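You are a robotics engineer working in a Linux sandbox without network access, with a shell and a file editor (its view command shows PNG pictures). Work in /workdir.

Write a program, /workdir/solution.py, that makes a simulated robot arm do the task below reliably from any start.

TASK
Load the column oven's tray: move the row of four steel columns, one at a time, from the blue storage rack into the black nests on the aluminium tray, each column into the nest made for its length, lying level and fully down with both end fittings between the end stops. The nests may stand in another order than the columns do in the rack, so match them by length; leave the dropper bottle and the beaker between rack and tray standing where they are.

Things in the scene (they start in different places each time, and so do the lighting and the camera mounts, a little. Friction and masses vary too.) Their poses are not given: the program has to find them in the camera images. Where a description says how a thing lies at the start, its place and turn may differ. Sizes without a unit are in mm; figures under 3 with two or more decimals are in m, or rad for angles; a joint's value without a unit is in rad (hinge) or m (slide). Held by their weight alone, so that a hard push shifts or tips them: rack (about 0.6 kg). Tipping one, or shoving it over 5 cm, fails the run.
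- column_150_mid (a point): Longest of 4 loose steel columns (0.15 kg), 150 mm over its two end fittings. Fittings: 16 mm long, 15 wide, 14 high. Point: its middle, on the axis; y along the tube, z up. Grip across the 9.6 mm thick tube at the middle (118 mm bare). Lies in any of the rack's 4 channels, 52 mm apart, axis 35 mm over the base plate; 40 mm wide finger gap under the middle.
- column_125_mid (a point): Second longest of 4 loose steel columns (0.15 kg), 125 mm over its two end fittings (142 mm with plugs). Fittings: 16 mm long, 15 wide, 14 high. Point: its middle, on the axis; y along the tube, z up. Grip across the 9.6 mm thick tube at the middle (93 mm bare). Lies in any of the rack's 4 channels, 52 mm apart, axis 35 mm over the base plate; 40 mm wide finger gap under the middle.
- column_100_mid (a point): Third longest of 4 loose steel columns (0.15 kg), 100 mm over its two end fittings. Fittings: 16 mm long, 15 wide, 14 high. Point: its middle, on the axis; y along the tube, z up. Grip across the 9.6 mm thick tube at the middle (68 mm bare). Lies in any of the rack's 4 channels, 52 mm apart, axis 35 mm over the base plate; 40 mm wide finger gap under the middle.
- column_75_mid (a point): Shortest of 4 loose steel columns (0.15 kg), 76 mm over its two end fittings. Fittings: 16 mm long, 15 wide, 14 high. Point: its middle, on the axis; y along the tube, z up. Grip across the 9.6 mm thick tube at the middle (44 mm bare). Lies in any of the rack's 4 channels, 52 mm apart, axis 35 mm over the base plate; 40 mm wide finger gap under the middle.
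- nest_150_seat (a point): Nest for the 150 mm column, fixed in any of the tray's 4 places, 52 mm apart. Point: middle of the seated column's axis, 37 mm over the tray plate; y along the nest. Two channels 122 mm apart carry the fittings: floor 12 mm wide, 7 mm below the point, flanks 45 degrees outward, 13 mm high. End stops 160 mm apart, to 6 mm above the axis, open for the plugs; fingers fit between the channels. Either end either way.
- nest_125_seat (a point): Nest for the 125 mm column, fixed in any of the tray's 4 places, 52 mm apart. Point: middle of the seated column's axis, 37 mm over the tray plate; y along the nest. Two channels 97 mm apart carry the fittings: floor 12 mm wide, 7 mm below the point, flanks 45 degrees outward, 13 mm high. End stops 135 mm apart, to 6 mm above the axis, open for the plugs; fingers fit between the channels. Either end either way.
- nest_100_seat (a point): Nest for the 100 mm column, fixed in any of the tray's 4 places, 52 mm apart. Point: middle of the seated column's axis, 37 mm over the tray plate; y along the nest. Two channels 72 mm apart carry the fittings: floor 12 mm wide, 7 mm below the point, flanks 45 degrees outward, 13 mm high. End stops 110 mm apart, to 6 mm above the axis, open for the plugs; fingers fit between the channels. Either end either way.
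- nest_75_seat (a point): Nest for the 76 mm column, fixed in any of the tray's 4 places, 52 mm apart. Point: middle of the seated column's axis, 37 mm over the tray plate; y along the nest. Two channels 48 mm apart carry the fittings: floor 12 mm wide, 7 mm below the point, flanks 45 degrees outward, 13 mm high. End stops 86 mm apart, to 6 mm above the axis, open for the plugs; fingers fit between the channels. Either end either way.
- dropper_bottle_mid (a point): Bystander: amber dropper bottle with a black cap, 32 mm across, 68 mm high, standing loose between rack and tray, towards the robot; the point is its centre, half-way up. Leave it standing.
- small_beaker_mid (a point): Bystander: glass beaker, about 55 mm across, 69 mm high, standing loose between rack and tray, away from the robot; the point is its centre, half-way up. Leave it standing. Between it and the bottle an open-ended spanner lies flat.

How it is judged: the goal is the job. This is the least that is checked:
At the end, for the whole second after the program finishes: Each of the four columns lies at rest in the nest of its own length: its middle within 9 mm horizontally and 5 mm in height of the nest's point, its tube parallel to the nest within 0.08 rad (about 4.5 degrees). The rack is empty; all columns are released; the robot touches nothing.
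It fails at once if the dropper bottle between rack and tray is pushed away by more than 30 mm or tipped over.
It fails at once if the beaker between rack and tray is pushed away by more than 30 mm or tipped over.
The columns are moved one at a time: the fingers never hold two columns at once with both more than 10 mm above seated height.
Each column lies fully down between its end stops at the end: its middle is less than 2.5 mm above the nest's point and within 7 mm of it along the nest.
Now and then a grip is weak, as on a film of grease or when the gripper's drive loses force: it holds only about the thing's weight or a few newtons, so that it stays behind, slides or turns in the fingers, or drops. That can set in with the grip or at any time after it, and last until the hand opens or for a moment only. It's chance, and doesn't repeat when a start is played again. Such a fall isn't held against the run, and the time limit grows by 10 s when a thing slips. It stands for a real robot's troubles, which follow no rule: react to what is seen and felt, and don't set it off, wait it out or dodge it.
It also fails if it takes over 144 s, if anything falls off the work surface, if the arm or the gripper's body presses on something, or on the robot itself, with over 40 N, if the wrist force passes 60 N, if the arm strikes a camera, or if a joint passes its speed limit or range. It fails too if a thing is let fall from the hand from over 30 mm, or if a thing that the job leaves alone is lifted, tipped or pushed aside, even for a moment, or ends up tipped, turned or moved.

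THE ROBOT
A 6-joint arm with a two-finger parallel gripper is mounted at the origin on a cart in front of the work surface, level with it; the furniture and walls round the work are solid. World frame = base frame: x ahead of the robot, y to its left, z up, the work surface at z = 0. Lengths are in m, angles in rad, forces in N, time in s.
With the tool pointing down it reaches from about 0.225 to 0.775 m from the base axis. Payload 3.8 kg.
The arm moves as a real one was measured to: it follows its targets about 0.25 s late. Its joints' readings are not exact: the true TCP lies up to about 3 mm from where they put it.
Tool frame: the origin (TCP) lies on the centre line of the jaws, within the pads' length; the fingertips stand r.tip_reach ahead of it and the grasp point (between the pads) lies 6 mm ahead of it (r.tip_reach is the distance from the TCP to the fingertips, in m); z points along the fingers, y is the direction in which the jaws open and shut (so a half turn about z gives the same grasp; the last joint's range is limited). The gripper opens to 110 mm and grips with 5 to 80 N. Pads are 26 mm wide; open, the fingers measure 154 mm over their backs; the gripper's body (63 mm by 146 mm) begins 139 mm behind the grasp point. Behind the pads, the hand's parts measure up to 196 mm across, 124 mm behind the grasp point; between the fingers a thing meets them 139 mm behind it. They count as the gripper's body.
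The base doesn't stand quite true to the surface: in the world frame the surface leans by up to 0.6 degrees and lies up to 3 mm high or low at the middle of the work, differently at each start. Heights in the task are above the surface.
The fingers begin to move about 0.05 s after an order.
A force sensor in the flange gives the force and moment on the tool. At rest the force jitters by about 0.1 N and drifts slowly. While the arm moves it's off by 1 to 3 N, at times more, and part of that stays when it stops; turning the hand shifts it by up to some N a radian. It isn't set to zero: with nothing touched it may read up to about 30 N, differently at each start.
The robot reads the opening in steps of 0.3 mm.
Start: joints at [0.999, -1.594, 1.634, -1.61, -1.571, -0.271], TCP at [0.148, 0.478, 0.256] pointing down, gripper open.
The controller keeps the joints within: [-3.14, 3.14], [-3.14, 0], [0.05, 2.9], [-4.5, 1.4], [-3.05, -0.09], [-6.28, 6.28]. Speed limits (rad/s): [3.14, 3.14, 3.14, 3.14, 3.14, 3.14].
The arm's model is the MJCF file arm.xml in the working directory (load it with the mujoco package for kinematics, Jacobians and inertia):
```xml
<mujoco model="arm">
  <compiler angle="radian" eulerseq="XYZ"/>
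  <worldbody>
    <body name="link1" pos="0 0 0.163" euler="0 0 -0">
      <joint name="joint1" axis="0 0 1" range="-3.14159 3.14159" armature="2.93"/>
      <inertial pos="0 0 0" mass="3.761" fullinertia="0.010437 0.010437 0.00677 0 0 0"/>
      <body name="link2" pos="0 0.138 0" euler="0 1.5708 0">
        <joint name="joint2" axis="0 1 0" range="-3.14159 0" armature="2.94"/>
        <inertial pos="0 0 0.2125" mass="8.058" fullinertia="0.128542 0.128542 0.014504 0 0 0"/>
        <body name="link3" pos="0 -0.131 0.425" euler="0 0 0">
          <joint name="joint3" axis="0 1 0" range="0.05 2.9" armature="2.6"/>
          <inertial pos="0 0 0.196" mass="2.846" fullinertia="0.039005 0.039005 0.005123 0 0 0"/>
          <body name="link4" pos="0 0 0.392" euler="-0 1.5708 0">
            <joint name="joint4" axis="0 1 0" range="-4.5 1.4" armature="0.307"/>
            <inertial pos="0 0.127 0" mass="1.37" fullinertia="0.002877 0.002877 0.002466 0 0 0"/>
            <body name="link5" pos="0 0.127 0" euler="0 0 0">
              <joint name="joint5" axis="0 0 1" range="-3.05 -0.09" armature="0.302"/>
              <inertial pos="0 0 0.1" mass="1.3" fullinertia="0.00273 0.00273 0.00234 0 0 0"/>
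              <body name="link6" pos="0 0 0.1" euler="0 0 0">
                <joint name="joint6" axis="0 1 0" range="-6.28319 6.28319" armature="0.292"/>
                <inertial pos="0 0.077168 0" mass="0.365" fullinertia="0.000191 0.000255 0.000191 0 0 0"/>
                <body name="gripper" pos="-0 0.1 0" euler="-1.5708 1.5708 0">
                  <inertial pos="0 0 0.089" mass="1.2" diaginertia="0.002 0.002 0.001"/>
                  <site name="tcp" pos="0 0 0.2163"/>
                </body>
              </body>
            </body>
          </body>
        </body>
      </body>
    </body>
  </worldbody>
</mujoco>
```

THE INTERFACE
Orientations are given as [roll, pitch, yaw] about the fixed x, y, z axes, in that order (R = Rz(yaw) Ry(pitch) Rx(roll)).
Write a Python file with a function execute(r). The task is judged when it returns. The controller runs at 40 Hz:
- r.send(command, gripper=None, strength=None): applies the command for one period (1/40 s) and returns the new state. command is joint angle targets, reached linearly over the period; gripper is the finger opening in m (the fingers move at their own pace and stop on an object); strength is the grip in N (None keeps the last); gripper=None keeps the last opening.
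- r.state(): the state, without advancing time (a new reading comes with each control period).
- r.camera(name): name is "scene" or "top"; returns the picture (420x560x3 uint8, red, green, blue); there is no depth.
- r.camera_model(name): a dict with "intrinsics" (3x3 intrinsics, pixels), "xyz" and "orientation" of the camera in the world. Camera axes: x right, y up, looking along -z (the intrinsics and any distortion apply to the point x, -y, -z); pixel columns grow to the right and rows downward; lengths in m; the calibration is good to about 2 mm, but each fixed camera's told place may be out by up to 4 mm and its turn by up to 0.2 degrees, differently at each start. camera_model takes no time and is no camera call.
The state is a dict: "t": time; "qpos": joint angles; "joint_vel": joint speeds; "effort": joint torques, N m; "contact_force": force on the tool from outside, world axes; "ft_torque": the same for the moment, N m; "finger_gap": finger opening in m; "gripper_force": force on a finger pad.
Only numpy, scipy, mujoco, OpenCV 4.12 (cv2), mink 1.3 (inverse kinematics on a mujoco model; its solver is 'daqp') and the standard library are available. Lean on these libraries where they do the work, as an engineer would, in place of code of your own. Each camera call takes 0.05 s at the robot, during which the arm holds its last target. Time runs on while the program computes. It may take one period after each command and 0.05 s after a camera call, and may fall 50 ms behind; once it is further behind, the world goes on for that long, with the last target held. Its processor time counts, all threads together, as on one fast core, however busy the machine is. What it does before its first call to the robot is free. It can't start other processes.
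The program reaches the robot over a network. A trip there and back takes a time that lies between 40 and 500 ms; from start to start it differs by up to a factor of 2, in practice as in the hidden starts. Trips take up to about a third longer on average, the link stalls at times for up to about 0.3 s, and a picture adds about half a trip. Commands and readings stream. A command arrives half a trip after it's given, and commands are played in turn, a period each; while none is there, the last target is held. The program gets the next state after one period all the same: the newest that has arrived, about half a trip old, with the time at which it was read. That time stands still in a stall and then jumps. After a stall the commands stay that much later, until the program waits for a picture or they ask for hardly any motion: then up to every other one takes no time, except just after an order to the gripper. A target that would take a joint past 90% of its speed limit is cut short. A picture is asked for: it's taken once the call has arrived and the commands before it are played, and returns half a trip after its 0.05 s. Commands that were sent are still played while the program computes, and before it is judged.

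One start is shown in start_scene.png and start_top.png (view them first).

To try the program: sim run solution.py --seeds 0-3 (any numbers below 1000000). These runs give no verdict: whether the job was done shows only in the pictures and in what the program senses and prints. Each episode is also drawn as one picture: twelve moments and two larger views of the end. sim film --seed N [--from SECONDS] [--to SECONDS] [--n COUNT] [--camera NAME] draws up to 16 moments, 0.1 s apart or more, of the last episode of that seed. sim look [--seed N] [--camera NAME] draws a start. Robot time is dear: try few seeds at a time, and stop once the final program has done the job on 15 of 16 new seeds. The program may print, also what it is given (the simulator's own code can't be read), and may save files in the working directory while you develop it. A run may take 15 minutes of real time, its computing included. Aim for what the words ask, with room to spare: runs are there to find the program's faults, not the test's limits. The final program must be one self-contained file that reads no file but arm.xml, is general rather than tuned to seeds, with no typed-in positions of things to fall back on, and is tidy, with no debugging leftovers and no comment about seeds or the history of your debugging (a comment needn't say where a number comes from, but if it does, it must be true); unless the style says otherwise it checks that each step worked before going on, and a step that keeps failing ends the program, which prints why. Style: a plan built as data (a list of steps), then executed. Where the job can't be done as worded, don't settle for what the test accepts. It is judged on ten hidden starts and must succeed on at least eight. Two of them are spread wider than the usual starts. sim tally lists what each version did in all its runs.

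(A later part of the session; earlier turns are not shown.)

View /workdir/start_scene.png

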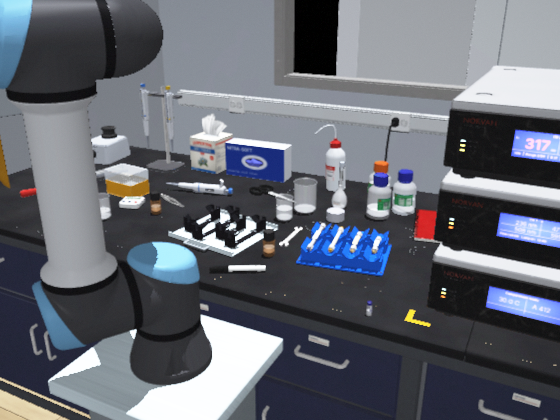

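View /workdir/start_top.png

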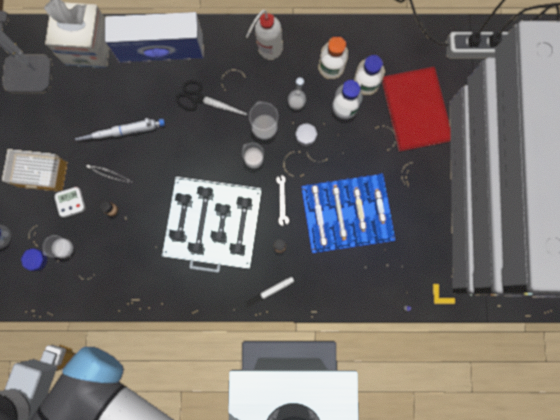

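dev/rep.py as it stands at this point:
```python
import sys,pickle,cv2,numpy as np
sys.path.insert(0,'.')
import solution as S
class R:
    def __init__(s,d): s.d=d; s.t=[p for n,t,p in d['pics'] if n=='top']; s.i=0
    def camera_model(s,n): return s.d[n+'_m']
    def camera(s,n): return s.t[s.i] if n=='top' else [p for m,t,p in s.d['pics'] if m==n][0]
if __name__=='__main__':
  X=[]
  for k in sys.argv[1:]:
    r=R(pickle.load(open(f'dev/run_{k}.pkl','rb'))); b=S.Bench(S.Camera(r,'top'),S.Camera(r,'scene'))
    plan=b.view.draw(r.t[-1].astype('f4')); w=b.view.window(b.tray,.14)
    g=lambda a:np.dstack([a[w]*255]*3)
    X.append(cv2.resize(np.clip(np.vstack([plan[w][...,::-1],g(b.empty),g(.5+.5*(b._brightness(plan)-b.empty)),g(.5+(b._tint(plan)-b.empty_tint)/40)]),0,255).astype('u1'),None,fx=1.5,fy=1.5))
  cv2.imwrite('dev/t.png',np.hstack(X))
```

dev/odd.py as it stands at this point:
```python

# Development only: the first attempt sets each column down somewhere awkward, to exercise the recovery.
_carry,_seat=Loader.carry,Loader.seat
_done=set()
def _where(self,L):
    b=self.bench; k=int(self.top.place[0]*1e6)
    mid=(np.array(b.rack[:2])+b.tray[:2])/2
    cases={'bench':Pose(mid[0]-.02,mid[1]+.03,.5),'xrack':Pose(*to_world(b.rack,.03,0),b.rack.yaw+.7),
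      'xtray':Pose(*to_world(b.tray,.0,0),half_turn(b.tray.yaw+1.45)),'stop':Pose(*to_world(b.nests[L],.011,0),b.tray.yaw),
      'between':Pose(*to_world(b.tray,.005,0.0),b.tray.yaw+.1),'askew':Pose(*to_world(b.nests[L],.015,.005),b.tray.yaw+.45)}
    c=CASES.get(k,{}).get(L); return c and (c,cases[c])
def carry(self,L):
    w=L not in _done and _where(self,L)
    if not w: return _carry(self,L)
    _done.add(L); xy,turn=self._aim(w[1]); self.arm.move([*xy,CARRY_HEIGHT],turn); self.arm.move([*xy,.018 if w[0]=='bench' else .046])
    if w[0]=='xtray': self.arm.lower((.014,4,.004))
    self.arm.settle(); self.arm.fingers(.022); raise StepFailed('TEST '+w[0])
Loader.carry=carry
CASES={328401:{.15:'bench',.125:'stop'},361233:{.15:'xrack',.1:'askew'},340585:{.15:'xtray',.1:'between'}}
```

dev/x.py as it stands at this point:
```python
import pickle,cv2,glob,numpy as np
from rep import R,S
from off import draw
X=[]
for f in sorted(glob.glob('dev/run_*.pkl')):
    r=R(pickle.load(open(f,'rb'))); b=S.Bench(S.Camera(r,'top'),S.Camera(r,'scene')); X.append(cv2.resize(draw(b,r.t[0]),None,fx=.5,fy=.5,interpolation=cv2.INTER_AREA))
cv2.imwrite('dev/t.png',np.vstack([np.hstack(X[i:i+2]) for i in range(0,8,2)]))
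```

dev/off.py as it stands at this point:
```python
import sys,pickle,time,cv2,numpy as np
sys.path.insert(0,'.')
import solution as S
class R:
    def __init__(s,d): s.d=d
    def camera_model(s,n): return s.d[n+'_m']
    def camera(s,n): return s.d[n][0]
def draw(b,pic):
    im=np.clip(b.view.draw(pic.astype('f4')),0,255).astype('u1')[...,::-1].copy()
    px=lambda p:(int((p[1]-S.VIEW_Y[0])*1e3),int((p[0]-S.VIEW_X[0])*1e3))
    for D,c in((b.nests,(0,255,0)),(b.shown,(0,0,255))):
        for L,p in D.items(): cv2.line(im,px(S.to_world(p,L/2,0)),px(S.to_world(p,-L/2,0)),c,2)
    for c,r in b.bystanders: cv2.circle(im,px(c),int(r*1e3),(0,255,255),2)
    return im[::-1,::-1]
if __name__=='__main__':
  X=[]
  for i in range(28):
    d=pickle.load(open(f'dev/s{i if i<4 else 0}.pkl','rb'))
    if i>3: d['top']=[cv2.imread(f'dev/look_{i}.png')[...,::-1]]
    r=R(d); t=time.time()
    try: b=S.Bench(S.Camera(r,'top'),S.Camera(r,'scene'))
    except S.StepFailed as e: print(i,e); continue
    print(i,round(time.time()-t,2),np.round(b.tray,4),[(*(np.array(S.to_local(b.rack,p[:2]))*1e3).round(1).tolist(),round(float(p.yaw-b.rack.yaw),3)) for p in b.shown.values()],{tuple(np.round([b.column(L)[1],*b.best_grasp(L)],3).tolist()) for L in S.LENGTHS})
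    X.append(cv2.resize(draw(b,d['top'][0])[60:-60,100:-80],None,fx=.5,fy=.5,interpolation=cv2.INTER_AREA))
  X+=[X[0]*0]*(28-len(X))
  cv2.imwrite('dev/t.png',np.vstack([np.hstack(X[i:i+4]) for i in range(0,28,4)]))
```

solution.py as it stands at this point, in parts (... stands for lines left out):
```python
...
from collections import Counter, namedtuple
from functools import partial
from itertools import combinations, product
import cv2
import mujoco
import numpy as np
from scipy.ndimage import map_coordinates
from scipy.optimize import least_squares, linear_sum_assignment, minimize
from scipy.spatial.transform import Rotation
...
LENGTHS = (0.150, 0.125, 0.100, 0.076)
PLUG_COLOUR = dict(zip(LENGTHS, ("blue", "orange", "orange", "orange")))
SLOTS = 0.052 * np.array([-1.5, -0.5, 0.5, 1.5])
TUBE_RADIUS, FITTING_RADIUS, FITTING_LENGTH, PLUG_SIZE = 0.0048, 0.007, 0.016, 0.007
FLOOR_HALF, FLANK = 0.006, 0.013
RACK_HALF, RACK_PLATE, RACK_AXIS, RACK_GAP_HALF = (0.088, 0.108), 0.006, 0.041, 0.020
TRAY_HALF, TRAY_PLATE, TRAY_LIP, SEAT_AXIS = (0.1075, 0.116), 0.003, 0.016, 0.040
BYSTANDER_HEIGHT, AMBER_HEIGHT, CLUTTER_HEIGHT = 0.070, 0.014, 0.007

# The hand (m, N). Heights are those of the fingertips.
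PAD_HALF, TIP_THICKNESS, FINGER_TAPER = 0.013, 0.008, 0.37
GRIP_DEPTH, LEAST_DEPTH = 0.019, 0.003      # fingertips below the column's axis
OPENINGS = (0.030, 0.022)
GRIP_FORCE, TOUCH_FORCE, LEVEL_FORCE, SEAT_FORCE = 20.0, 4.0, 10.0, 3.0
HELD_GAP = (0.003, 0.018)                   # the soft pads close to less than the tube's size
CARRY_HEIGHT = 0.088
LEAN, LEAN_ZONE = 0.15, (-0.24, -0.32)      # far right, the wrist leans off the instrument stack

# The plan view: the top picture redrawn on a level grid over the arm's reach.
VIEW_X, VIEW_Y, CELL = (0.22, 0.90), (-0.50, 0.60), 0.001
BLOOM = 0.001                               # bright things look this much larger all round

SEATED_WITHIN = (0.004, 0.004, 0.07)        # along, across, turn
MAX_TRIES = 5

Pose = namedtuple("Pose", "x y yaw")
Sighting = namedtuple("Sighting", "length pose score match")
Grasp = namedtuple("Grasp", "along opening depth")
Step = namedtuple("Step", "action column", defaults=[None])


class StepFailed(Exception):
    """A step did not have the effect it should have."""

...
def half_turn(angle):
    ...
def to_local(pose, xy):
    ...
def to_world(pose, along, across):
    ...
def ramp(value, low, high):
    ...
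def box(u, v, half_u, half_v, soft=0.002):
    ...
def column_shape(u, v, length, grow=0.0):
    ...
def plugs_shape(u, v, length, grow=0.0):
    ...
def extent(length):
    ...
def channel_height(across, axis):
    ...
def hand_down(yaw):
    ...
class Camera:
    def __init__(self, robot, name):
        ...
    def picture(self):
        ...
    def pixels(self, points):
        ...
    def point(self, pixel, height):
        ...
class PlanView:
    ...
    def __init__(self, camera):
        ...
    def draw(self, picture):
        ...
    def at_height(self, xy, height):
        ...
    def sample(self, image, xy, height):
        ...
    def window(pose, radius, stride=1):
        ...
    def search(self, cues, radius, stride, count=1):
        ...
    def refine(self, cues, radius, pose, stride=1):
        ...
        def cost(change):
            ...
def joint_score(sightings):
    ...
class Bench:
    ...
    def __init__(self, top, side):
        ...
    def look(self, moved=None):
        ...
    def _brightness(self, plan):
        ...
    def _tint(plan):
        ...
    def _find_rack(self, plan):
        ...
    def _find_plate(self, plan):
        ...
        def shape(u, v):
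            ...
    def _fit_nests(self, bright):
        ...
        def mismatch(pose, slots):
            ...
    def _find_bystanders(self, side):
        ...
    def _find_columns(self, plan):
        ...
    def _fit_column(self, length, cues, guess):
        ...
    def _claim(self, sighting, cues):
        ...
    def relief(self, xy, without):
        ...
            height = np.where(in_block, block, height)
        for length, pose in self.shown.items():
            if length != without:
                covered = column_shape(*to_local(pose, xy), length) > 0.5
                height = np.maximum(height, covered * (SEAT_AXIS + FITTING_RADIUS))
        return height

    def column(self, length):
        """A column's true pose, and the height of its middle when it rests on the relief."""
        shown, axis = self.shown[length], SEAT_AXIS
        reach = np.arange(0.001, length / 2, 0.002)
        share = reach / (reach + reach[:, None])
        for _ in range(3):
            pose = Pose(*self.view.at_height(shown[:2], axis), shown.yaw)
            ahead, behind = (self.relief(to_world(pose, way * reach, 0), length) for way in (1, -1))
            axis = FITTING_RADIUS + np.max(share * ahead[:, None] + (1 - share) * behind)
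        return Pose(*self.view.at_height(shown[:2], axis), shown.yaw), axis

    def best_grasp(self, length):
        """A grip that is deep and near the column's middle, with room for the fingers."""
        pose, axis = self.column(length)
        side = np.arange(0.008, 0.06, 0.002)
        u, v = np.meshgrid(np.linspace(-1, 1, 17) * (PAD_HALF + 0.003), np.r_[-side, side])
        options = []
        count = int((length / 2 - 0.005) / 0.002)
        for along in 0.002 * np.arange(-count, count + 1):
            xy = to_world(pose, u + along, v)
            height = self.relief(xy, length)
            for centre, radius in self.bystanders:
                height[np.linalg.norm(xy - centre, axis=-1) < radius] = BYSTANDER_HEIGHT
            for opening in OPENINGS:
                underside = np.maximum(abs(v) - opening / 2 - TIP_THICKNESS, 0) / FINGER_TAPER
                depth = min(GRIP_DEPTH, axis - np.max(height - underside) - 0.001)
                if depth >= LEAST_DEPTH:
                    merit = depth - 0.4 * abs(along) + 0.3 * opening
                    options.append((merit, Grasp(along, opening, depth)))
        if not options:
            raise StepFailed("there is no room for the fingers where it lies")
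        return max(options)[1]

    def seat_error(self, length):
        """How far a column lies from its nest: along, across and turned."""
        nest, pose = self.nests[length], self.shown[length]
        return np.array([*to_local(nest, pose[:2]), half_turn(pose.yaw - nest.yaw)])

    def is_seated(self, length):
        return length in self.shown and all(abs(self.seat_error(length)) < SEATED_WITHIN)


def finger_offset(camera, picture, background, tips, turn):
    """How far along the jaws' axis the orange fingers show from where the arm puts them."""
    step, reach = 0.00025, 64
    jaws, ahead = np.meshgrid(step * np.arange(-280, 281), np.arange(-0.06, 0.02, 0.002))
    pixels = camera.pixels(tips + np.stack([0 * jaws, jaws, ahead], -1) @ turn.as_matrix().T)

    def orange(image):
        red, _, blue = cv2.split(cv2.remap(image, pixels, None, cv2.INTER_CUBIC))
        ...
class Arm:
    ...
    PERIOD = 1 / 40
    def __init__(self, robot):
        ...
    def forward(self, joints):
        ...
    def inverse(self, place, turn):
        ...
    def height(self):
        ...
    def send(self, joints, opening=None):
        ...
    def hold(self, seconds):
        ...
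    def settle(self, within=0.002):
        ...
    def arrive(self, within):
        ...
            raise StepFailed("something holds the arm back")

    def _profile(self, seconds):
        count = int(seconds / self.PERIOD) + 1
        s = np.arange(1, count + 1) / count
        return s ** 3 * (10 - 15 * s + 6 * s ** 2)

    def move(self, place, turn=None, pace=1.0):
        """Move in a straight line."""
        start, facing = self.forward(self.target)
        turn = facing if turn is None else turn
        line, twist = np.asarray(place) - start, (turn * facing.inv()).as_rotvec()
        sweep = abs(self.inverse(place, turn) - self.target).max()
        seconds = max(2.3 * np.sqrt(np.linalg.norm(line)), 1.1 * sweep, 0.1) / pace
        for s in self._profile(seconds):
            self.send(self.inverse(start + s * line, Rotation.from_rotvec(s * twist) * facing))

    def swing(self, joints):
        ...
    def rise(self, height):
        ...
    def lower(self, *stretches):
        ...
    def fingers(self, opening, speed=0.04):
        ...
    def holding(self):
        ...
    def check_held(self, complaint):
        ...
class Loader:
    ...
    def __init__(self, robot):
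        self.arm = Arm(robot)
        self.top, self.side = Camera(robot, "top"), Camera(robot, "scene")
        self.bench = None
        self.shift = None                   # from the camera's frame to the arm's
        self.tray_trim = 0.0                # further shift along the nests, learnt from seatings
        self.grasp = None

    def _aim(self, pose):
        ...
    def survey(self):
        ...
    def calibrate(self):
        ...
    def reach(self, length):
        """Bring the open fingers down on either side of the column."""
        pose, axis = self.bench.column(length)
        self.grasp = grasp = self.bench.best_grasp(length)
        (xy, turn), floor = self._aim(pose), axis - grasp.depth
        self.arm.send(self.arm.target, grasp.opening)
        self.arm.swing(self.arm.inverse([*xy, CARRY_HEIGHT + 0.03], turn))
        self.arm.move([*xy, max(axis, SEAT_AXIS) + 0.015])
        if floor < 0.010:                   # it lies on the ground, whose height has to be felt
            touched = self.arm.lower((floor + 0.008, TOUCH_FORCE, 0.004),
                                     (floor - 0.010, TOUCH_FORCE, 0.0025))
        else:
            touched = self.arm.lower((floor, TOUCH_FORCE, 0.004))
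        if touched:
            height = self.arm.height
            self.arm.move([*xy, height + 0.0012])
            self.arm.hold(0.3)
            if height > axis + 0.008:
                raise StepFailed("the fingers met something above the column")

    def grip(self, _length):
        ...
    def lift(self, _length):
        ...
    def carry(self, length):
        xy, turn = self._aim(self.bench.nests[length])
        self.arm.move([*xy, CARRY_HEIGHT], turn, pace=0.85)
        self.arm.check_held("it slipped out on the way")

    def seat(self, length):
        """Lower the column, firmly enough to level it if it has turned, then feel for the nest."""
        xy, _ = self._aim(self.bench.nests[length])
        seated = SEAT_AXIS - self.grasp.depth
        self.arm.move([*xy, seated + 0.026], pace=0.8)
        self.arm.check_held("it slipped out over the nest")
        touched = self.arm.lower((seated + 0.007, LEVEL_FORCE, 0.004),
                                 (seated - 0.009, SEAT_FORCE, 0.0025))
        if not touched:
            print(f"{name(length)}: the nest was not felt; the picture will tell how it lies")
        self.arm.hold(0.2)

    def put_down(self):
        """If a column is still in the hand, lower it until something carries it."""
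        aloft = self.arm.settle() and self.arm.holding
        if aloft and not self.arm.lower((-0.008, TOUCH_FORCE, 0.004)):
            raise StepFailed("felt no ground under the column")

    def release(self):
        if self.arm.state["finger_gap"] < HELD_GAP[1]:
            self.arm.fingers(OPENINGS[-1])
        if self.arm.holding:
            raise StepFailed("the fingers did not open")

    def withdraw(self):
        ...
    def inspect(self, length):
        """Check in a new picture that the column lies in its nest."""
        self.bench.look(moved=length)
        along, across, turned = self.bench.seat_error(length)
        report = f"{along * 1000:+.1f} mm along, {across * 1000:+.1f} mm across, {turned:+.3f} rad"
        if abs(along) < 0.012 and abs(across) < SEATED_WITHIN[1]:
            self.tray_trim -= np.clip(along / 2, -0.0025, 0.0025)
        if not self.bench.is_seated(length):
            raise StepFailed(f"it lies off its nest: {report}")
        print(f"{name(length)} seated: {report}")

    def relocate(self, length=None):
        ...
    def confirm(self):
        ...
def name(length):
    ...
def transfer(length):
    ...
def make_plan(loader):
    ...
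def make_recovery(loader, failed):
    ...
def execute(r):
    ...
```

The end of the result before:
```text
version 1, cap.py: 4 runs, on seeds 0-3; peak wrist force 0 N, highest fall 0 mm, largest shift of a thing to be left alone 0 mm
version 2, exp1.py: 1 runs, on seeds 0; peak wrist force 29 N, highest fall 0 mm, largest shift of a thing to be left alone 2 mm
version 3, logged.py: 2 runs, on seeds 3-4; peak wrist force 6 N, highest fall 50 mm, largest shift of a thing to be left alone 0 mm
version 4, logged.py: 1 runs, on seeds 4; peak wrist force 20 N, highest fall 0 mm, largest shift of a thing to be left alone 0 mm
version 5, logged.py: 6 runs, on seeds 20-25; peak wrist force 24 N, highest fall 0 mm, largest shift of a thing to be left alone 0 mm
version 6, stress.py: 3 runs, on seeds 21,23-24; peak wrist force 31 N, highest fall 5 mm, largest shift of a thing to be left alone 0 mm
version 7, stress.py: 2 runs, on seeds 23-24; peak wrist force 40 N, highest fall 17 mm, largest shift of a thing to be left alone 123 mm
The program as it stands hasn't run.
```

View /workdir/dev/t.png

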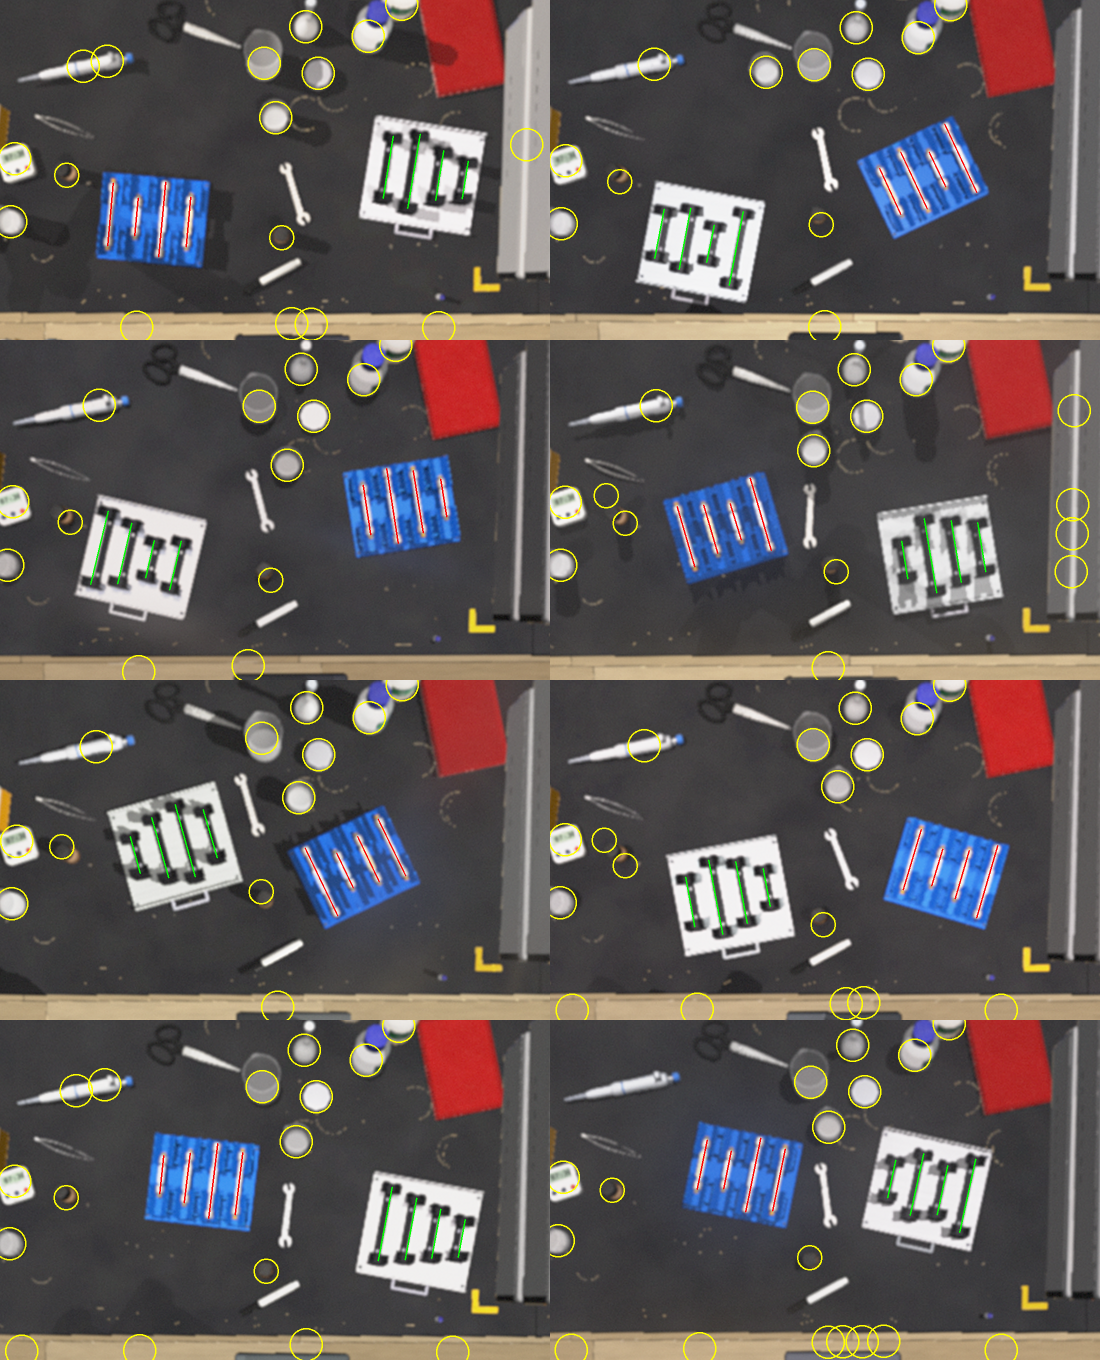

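```bash
cd /workdir; python3 - <<'E'
s=open('solution.py').read()
def rep(a,b):
    global s
    assert s.count(a)==1,a
    s=s.replace(a,b)
rep('''    def move(self, place, turn=None, pace=1.0):
        """Move in a straight line."""''','''    def move(self, place, turn=None, pace=1.0, bow=(0, 0)):
        """Move in a straight line, or in an arc whose middle is displaced by bow (x, y)."""''')
rep("""            self.send(self.inverse(start + s * line, Rotation""","""            point = start + s * line + 4 * s * (1 - s) * np.array([*bow, 0])
            self.send(self.inverse(point, Rotation""")
rep("    def seat_error(",'''    def best_bow(self, length):
        """The sideways bow that keeps a column from passing over bystanders on its way."""
        start, end = np.array(self.shown[length]), np.array(self.nests[length])
        sideways = np.array([start[1] - end[1], end[0] - start[0]])
        centres = np.reshape([centre for centre, _ in self.bystanders], (-1, 2))
        radii = np.array([radius for _, radius in self.bystanders])

        def cost(bow):
            total = 0.02 * bow @ bow
            for s in np.linspace(0, 1, 25):
                pose = Pose(*(start + s * (end - start) + 4 * s * (1 - s) * np.append(bow, 0)))
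                u, v = to_local(pose, centres)
                clearance = np.hypot(np.maximum(abs(u) - extent(length), 0), v) - radii
                total += np.sum(np.maximum(BYSTANDER_BERTH - clearance, 0) ** 2)
            return total

        return min((share * sideways for share in np.linspace(-0.3, 0.3, 21)), key=cost)

    def seat_error(''')
rep("CARRY_HEIGHT = 0.088\n","CARRY_HEIGHT, BYSTANDER_BERTH = 0.088, 0.045\n")
rep("turn, pace=0.85)","turn, pace=0.85, bow=self.bench.best_bow(length))")
rep("""        self.arm.move([*xy, max(axis, SEAT_AXIS) + 0.015])
""","""        around = to_world(pose, *np.mgrid[-0.04:0.04:27j, -0.04:0.04:27j])
        self.arm.move([*xy, max(axis + 0.015, self.bench.relief(around, length).max() + 0.008, 0.03)])
""")
rep("""        if self.arm.state["finger_gap"] < HELD_GAP[1]:
""","""        if self.arm.holding:
""")
open('solution.py','w').write(s)
s=open('dev/odd.py').read()
rep("Pose(mid[0]-.02,mid[1]+.03,.5)","Pose(.51,.02,1.0)")
rep("CASES={","CASES={360349:{.1:'bench',.076:'xrack'},")
open('dev/odd.py','w').write(s)
E
cat > dev/x.py <<'E'
import pickle,glob,time
from rep import R,S
for f in sorted(glob.glob('dev/run_*.pkl')):
    r=R(pickle.load(open(f,'rb'))); b=S.Bench(S.Camera(r,'top'),S.Camera(r,'scene')); t=time.time(); print([b.best_bow(L).round(3) for L in S.LENGTHS],(time.time()-t)/4)
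E
python3 dev/x.py; cat solution.py dev/odd.py dev/wrap.py > stress.py; sim run stress.py --seeds 4,24
```

```text
[array([0.03 , 0.006]), array([0.017, 0.003]), array([0.045, 0.008]), array([0.039, 0.004])] 0.013789951801300049
[array([0.108, 0.043]), array([0.11 , 0.028]), array([0.111, 0.02 ]), array([0.082, 0.027])] 0.017870187759399414
[array([-0.07, -0.01]), array([-0., -0.]), array([0.023, 0.007]), array([0.018, 0.004])] 0.01684725284576416
[array([ 0.031, -0.007]), array([ 0.065, -0.004]), array([ 0.049, -0.003]), array([ 0.061, -0.014])] 0.01596766710281372
[array([ 0.065, -0.02 ]), array([-0.042, -0.   ]), array([-0.009,  0.002]), array([ 0.05 , -0.004])] 0.015153169631958008
[array([0.065, 0.004]), array([0.041, 0.008]), array([0.065, 0.007]), array([0.041, 0.005])] 0.01687633991241455
[array([-0.021,  0.005]), array([-0.031,  0.008]), array([-0.015,  0.003]), array([-0.018,  0.004])] 0.0160558819770813
[array([-0.039,  0.004]), array([-0.033,  0.001]), array([-0.029,  0.003]), array([-0.039,  0.002])] 0.015938103199005127
seed 4: stopped at 144.01 s: out of time (144.01 s, 2.69 s of it while the program computed)
  peaks (forces smoothed over 0.04 s; joint_speed as a share of its limit): {'wrist_N': 16.68, 'joint_speed': 0.64}
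  printed:
      cal 7.5 [ 2.2 -2. ]
      grip t=16.4 z=22.0 gap=6.8 [ 0. 30. 19.] | seat t=24.2 z=23.4
    150 mm column seated: -0.7 mm along, +0.6 mm across, -0.001 rad
      grip t=37.2 z=22.0 gap=6.0 [ 0. 30. 19.] | seat t=45.5 z=22.3
    125 mm column seated: +0.3 mm along, -0.1 mm across, -0.001 rad
    carry 100 mm column failed at 63 s: TEST bench
      grip t=75.8 z=7.3 gap=6.5 [ 0. 30.  6.] | seat t=83.2 z=39.1
    100 mm column seated: -0.2 mm along, -0.6 mm across, -0.005 rad
    carry 76 mm column failed at 100 s: TEST xrack
    grip 76 mm column failed at 110 s: the fingers did not close on it (finger gap 1.4 mm)
    grip 76 mm column failed at 119 s: the fingers did not close on it (finger gap 1.1 mm)
    grip 76 mm column failed at 129 s: the fingers did not close on it (finger gap 1.1 mm)
    grip 76 mm column failed at 139 s: the fingers did not close on it (finger gap 1.4 mm)
seed 24: ran (86.5 s, 3.52 s of it while the program computed)
  peaks (forces smoothed over 0.04 s; joint_speed as a share of its limit): {'wrist_N': 15.15, 'joint_speed': 0.56}
  printed:
      cal 6.9 [ 1.8 -6.8]
    carry 150 mm column failed at 24 s: TEST xtray
      grip t=37.5 z=11.4 gap=6.8 [12. 30.  6.] | seat t=44.7 z=37.9
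    150 mm column seated: -3.9 mm along, +1.9 mm across, +0.009 rad
      grip t=56.8 z=22.0 gap=6.5 [ 0. 30. 19.] | seat t=64.0 z=25.5
    125 mm column seated: -0.5 mm along, +1.4 mm across, +0.002 rad
    carry 100 mm column failed at 80 s: TEST between
    reach 100 mm column failed at 82 s: there is no room for the fingers where it lies
    reach 100 mm column failed at 83 s: there is no room for the fingers where it lies
    reach 100 mm column failed at 84 s: there is no room for the fingers where it lies
    reach 100 mm column failed at 84 s: there is no room for the fingers where it lies
    reach 100 mm column failed at 85 s: there is no room for the fingers where it lies
    Stopping: 'reach 100 mm column' failed 5 times.
    key 340585
seed 4 drawn, picture: /workdir/pics/film_21_4.png
seed 24 drawn, picture: /workdir/pics/film_21_24.png
2 run
```

```bash
cd /workdir; cat > dev/x.py <<'E'
import pickle,cv2,numpy as np
from rep import R,S
from off import draw
r=R(pickle.load(open('dev/run_340585.pkl','rb'))); b=S.Bench(S.Camera(r,'top'),S.Camera(r,'scene')); r.i=len(r.t)-1; b.look()
p,a=b.column(.1); print(S.to_local(b.tray,p[:2]),p.yaw-b.tray.yaw,a,b.slots)
w=b.view.window(b.tray,.14); im=draw(b,r.t[-1])[::-1,::-1][w][::-1,::-1]; h=b.relief(b.view.xy[w],.1)[::-1,::-1]
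z=lambda a:cv2.resize(a,(600,600),interpolation=cv2.INTER_CUBIC)
f=cv2.imread('pics/film_21_24.png'); g=cv2.imread('pics/film_21_4.png')
cv2.imwrite('dev/t.png',np.vstack([np.hstack([z(im),z(np.dstack([h*5000]*3).astype('u1')),z(f[870:1030,110:270])]),np.hstack([z(g[830:970,160:300]),z(g[840:960,790:910]),z(f[850:990,730:870])])]))
E
python3 dev/x.py
```

View /workdir/dev/t.png

```text
(np.float64(0.0028780753356735826), np.float64(0.010232750698938762)) -0.01505801122897979 0.01 {0.15: np.float64(0.078), 0.125: np.float64(0.026), 0.1: np.float64(-0.078), 0.076: np.float64(-0.026)}
```

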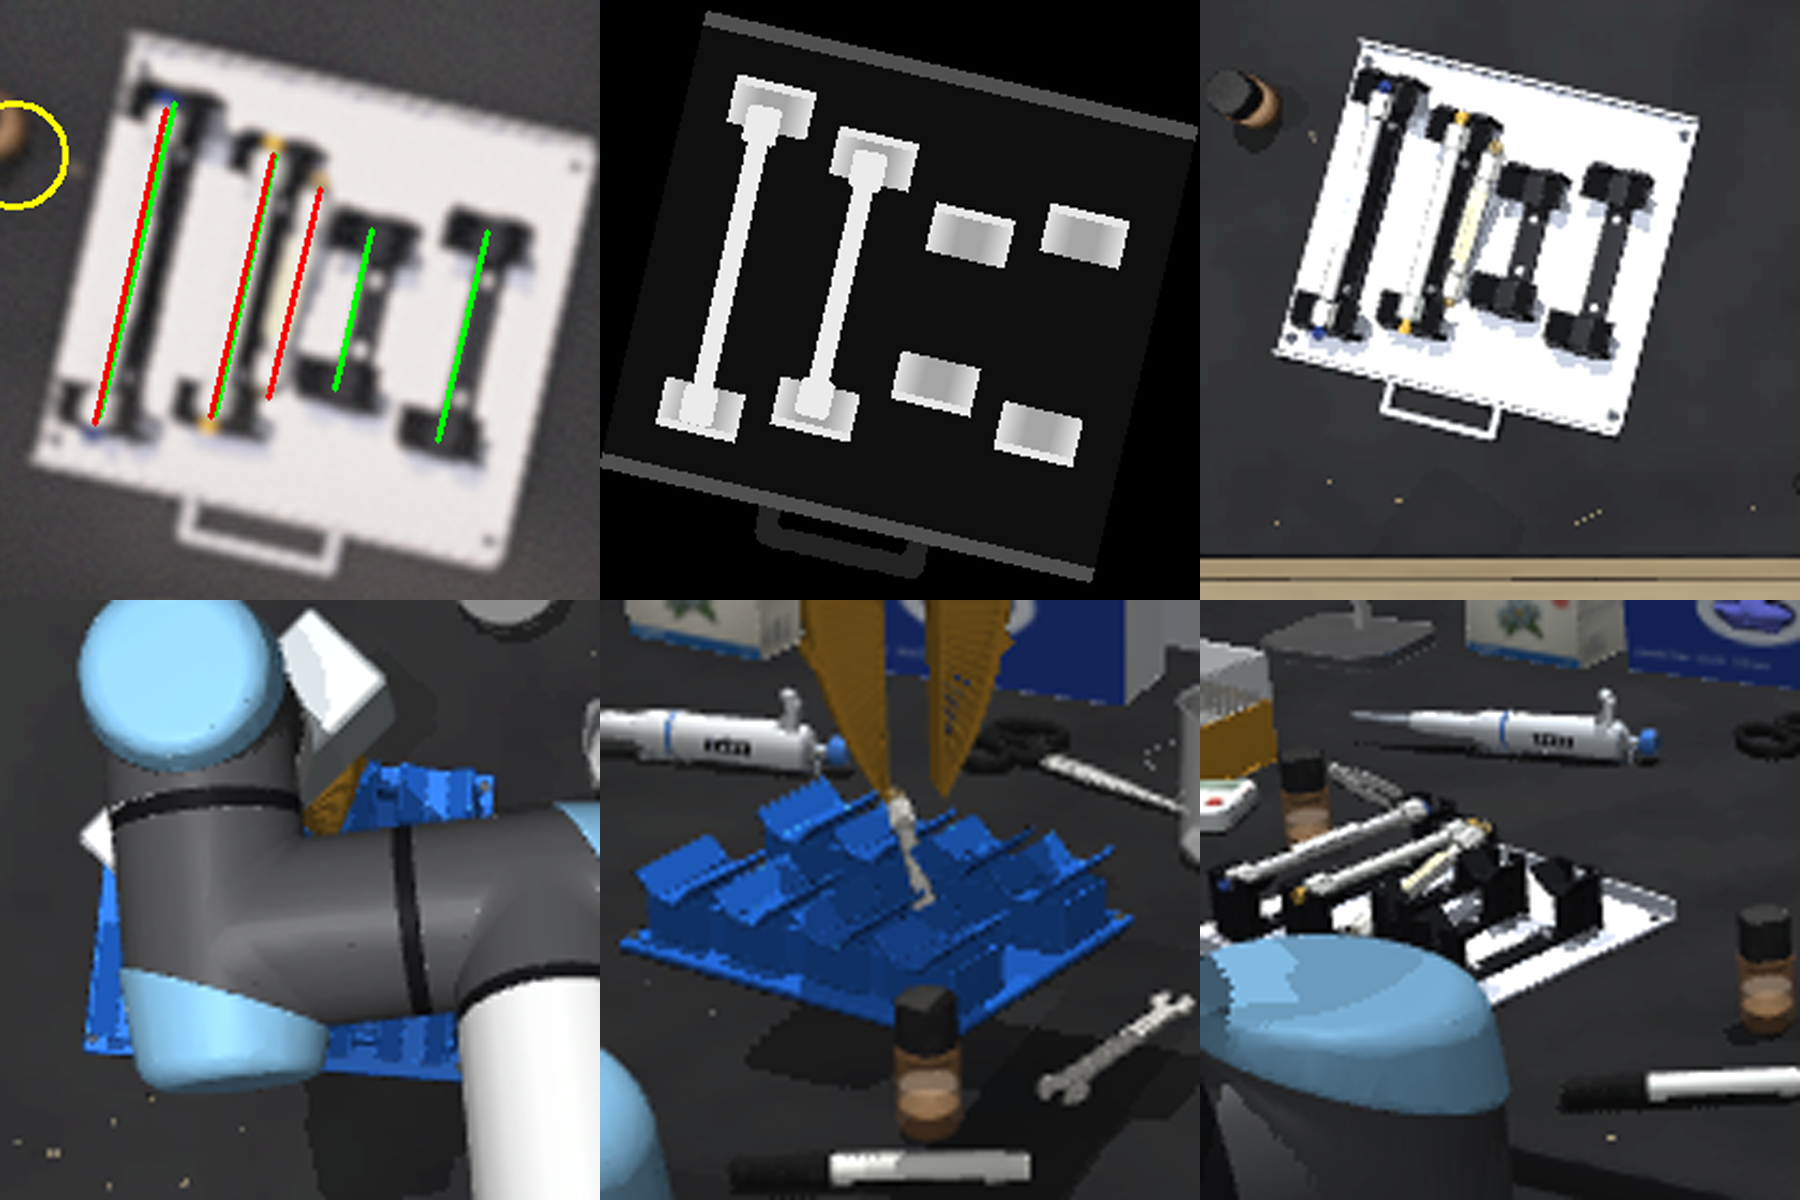

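```bash
cd /workdir; python3 - <<'E'
s=open('solution.py').read()
def rep(a,b):
    global s
    assert s.count(a)==1,a
    s=s.replace(a,b)
def between(a,b,new):
    global s
    i=s.index(a); j=s.index(b,i); s=s[:i]+new+s[j:]
rep('"along opening depth"','"along opening axis depth"')
between("    def column(self","    def best_bow",'''    def column(self, length):
        """A column's true pose, and its middle's height and its slope as it rests on the relief."""
        shown, axis = self.shown[length], SEAT_AXIS
        reach = np.arange(0.001, length / 2 + PLUG_SIZE / 2, 0.002)
        u, v = np.meshgrid(reach, np.linspace(-0.8, 0.8, 5) * FITTING_RADIUS)
        belly = np.sqrt(FITTING_RADIUS ** 2 - v ** 2)
        span = reach[:, None] + reach
        for _ in range(3):
            pose = Pose(*self.view.at_height(shown[:2], axis), shown.yaw)
            ahead, behind = (np.max(self.relief(to_world(pose, way * u, v), length) + belly, 0)
                             for way in (1, -1))
            slopes = (ahead[:, None] - behind) / span
            middles = behind + slopes * reach
            supports = np.argmax(middles + 0.01 * span)     # the highest pair, widest if equal
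            axis, slope = middles.flat[supports], np.clip(slopes.flat[supports], -0.8, 0.8)
        return Pose(*self.view.at_height(shown[:2], axis), shown.yaw), axis, slope

    def best_grasp(self, length, missed):
        """The column's pose, and a grip that is deep, near its middle and clear of bystanders.

        Places where the fingers have already closed on nothing are shunned.
        """
        pose, middle, slope = self.column(length)
        side = np.arange(0.008, 0.06, 0.002)
        u, v = np.meshgrid(np.linspace(-1, 1, 17) * (PAD_HALF + 0.003), np.r_[-side, side])
        options = []
        count = int((length / 2 - 0.005) / np.hypot(1, slope) / 0.002)
        for along in 0.002 * np.arange(-count, count + 1):
            xy, axis = to_world(pose, u + along, v), middle + slope * along
            height, standing = self.relief(xy, length), np.zeros(u.shape, bool)
            for centre, radius in self.bystanders:
                standing |= np.linalg.norm(xy - centre, axis=-1) < radius
            misses = sum(np.linalg.norm(to_world(pose, along, 0) - at) < 0.012 for at in missed)
            for opening in OPENINGS:
                underside = np.maximum(abs(v) - opening / 2 - TIP_THICKNESS, 0) / FINGER_TAPER
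                if np.any(max(axis - GRIP_DEPTH, 0) + underside[standing] < BYSTANDER_HEIGHT):
                    continue
                depth = min(GRIP_DEPTH, axis - np.max(height - underside) - 0.001)
                merit = depth + min(depth - 2 * LEAST_DEPTH, 0) - 0.4 * abs(along) + 0.3 * opening
                options.append((merit - 0.03 * misses, Grasp(along, opening, axis, depth)))
        if not options:
            raise StepFailed("it lies too close to a bystander to be gripped")
        return pose, max(options)[1]

''')
between("        pose, axis = self.bench.column(length)","    def lift(",'''        pose, grasp = self.bench.best_grasp(length, self.missed[length])
        self.source, self.grasp = pose, grasp
        xy, turn = self._aim(pose)
        around = self.bench.relief(to_world(pose, *np.mgrid[-0.05:0.05:35j, -0.04:0.04:27j]), length)
        self.arm.send(self.arm.target, grasp.opening)
        self.arm.swing(self.arm.inverse([*xy, CARRY_HEIGHT + 0.03], turn))
        self.arm.move([*xy, max(grasp.axis + 0.015, around.max() + 0.008, 0.03)])
        stretches = [(grasp.axis - GRIP_DEPTH, TOUCH_FORCE, BRISK)]
        if grasp.depth < GRIP_DEPTH:        # the fingertips will land on something: feel for it
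            stretches = [(grasp.axis - grasp.depth + 0.006, TOUCH_FORCE, BRISK),
                         (grasp.axis - GRIP_DEPTH, TOUCH_FORCE, GENTLE)]
        if self.arm.lower(*stretches):
            height = self.arm.height + 0.0012
            self.arm.move([*xy, height])
            self.arm.hold(0.3)
            self.grasp = grasp._replace(depth=max(grasp.axis - height, LEAST_DEPTH))

    def grip(self, length):
        self.arm.fingers(0.0)
        if not self.arm.holding:
            self.missed[length].append(to_world(self.source, self.grasp.along, 0))
        self.arm.check_held("the fingers did not close on it")

''')
rep("        self.grasp = None\n","        self.source = self.grasp = None     # where the current column lay, and how it is held\n        self.missed = {length: [] for length in LENGTHS}\n")
rep("LEVEL_FORCE, 0.004)","LEVEL_FORCE, BRISK)")
rep("(seated - 0.009, SEAT_FORCE, 0.0025)","(SEAT_AXIS - GRIP_DEPTH - 0.009, SEAT_FORCE, GENTLE)")
rep("(-0.008, TOUCH_FORCE, 0.004)","(-0.008, TOUCH_FORCE, BRISK)")
rep("HELD_GAP = ","BRISK, GENTLE = 0.004, 0.0025               # the target's lead over the arm when feeling down\nHELD_GAP = ")
rep("SEATED_WITHIN = (0.004, 0.004, 0.07) ","SEATED_WITHIN = (0.0035, 0.004, 0.05)")
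rep("        if abs(along) < 0.012 and abs(across) < SEATED_WITHIN[1]:","        plain_grasp = self.grasp.along == 0 and self.grasp.depth == GRIP_DEPTH\n        if plain_grasp and abs(along) < 0.012 and abs(across) < SEATED_WITHIN[1]:")
open('solution.py','w').write(s)
s=open('dev/odd.py').read()
s=s[:s.index("CASES={")]+"CASES={360349:{.076:'xrack'},340585:{.1:'between'}}\n"
open('dev/odd.py','w').write(s)
E
sed -i 's/b.column(L)\[1\],\*b.best_grasp(L)/b.column(L)[2],*b.best_grasp(L,[])[1]/' dev/off.py; python3 dev/off.py | sed 's/\[(.*\]//'
cat solution.py dev/odd.py dev/wrap.py > stress.py; sim run stress.py --seeds 4,24
```

```text
0 1.79 [ 0.5309 -0.1557  0.1256]  {(0.0, 0.0, 0.03, 0.041, 0.019)}
1 1.72 [ 0.4601  0.3056 -0.051 ]  {(0.0, 0.0, 0.03, 0.041, 0.019)}
2 1.65 [ 0.5431 -0.1458 -0.2517]  {(0.0, 0.0, 0.03, 0.041, 0.019)}
3 1.72 [ 0.4175  0.3044 -0.1887]  {(0.0, 0.0, 0.03, 0.041, 0.019)}
4 1.57 [ 0.481  -0.2279 -0.1507]  {(0.0, 0.0, 0.03, 0.041, 0.019)}
5 1.77 [ 0.4979  0.3022 -0.2358]  {(0.0, 0.0, 0.03, 0.041, 0.019)}
6 1.6 [ 0.5    -0.2087 -0.1132]  {(0.0, 0.0, 0.03, 0.041, 0.019)}
7 1.64 [0.5399 0.3182 0.203 ]  {(0.0, 0.0, 0.03, 0.041, 0.019)}
8 1.59 [ 0.5366 -0.1957 -0.0397]  {(0.0, 0.0, 0.03, 0.041, 0.019)}
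9 1.75 [0.6039 0.2545 0.2269]  {(0.0, 0.0, 0.03, 0.041, 0.019)}
10 1.63 [ 0.5578 -0.1309  0.2204]  {(0.0, 0.0, 0.03, 0.041, 0.019)}
11 1.68 [ 0.5284 -0.1534 -0.2127]  {(0.0, 0.0, 0.03, 0.041, 0.019)}
12 1.74 [ 0.5677  0.3136 -0.2397]  {(0.0, 0.0, 0.03, 0.041, 0.019)}
13 1.64 [ 0.6325  0.2518 -0.2544]  {(0.0, 0.0, 0.03, 0.041, 0.019)}
14 1.67 [0.5418 0.2624 0.1497]  {(0.0, 0.0, 0.03, 0.041, 0.019)}
15 1.88 [ 0.4824 -0.1989 -0.0748]  {(0.0, 0.0, 0.03, 0.041, 0.019)}
16 1.63 [0.5192 0.2755 0.2062]  {(0.0, 0.0, 0.03, 0.041, 0.019)}
17 1.67 [ 0.6209 -0.1213  0.0836]  {(0.0, 0.0, 0.03, 0.041, 0.019)}
18 1.67 [0.5797 0.2625 0.0573]  {(0.0, 0.0, 0.03, 0.041, 0.019)}
19 1.61 [0.4345 0.3185 0.0445]  {(0.0, 0.0, 0.03, 0.041, 0.019)}
20 1.73 [0.582  0.2872 0.2973]  {(0.0, 0.0, 0.03, 0.041, 0.019)}
21 1.62 [ 0.5518 -0.1318 -0.2372]  {(0.0, 0.0, 0.03, 0.041, 0.019)}
22 1.66 [0.4686 0.2512 0.179 ]  {(0.0, 0.0, 0.03, 0.041, 0.019)}
23 1.64 [ 0.5647 -0.2118 -0.1843]  {(0.0, 0.0, 0.03, 0.041, 0.019)}
24 1.61 [ 0.494   0.3207 -0.2285]  {(0.0, 0.0, 0.03, 0.041, 0.019)}
25 1.81 [ 0.4921 -0.1536  0.1473]  {(0.0, 0.0, 0.03, 0.041, 0.019)}
26 1.6 [ 0.5889 -0.164  -0.1772]  {(0.0, 0.0, 0.03, 0.041, 0.019)}
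27 1.7 [ 0.5571  0.245  -0.1839]  {(0.0, 0.0, 0.03, 0.041, 0.019)}
seed 4: ran (145.22 s, 2.47 s of it while the program computed)
  peaks (forces smoothed over 0.04 s; joint_speed as a share of its limit): {'wrist_N': 37.64, 'joint_speed': 0.64}
  printed:
      cal 7.4 [ 2.2 -2. ]
      grip t=16.3 z=22.0 gap=7.1 [ 0. 30. 41. 19.] | seat t=24.4 z=22.5
    150 mm column seated: -0.2 mm along, +0.4 mm across, +0.001 rad
      grip t=37.2 z=22.0 gap=6.8 [ 0. 30. 41. 19.] | seat t=45.5 z=22.4
    125 mm column seated: +0.2 mm along, -0.1 mm across, -0.001 rad
      grip t=58.4 z=22.0 gap=6.8 [ 0. 30. 41. 19.] | seat t=66.7 z=22.4
    100 mm column seated: -0.9 mm along, -0.2 mm across, +0.003 rad
    carry 76 mm column failed at 84 s: TEST xrack
      grip t=94.9 z=48.2 gap=10.5 [18.  30.  67.1 19. ] | seat t=101.1 z=50.8
    inspect 76 mm column failed at 105 s: it lies off its nest: +11.2 mm along, +2.4 mm across, -0.164 rad
      grip t=114.9 z=31.7 gap=5.7 [-4.  30.  50.7 19. ] | seat t=119.5 z=40.4
    inspect 76 mm column failed at 123 s: it lies off its nest: +4.1 mm along, +0.9 mm across, +0.001 rad
      grip t=133.4 z=27.5 gap=6.5 [ 0.  30.  46.5 19. ] | seat t=139.4 z=26.9
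    76 mm column seated: +1.5 mm along, -1.1 mm across, -0.004 rad
    All four columns lie in their nests.
    key 360349
seed 24: ran (96.13 s, 2.5 s of it while the program computed)
  peaks (forces smoothed over 0.04 s; joint_speed as a share of its limit): {'wrist_N': 26.53, 'joint_speed': 0.6}
  printed:
      cal 6.8 [ 1.7 -6.9]
      grip t=14.9 z=22.0 gap=6.8 [ 0. 30. 41. 19.] | seat t=22.4 z=26.0
    150 mm column seated: -1.8 mm along, +2.0 mm across, +0.005 rad
      grip t=34.2 z=22.0 gap=6.8 [ 0. 30. 41. 19.] | seat t=41.4 z=25.4
    125 mm column seated: -1.4 mm along, +1.4 mm across, +0.001 rad
    carry 100 mm column failed at 58 s: TEST between
      grip t=68.2 z=32.1 gap=6.5 [ 0.  22.  51.1 16.6] | seat t=72.8 z=41.5
    100 mm column seated: +3.3 mm along, -1.3 mm across, +0.006 rad
      grip t=84.0 z=22.0 gap=6.8 [ 0. 30. 41. 19.] | seat t=91.3 z=25.3
    76 mm column seated: -0.3 mm along, +0.9 mm across, +0.005 rad
    All four columns lie in their nests.
    key 340585
seed 4 drawn, picture: /workdir/pics/film_23_4.png
seed 24 drawn, picture: /workdir/pics/film_23_24.png
2 run
```

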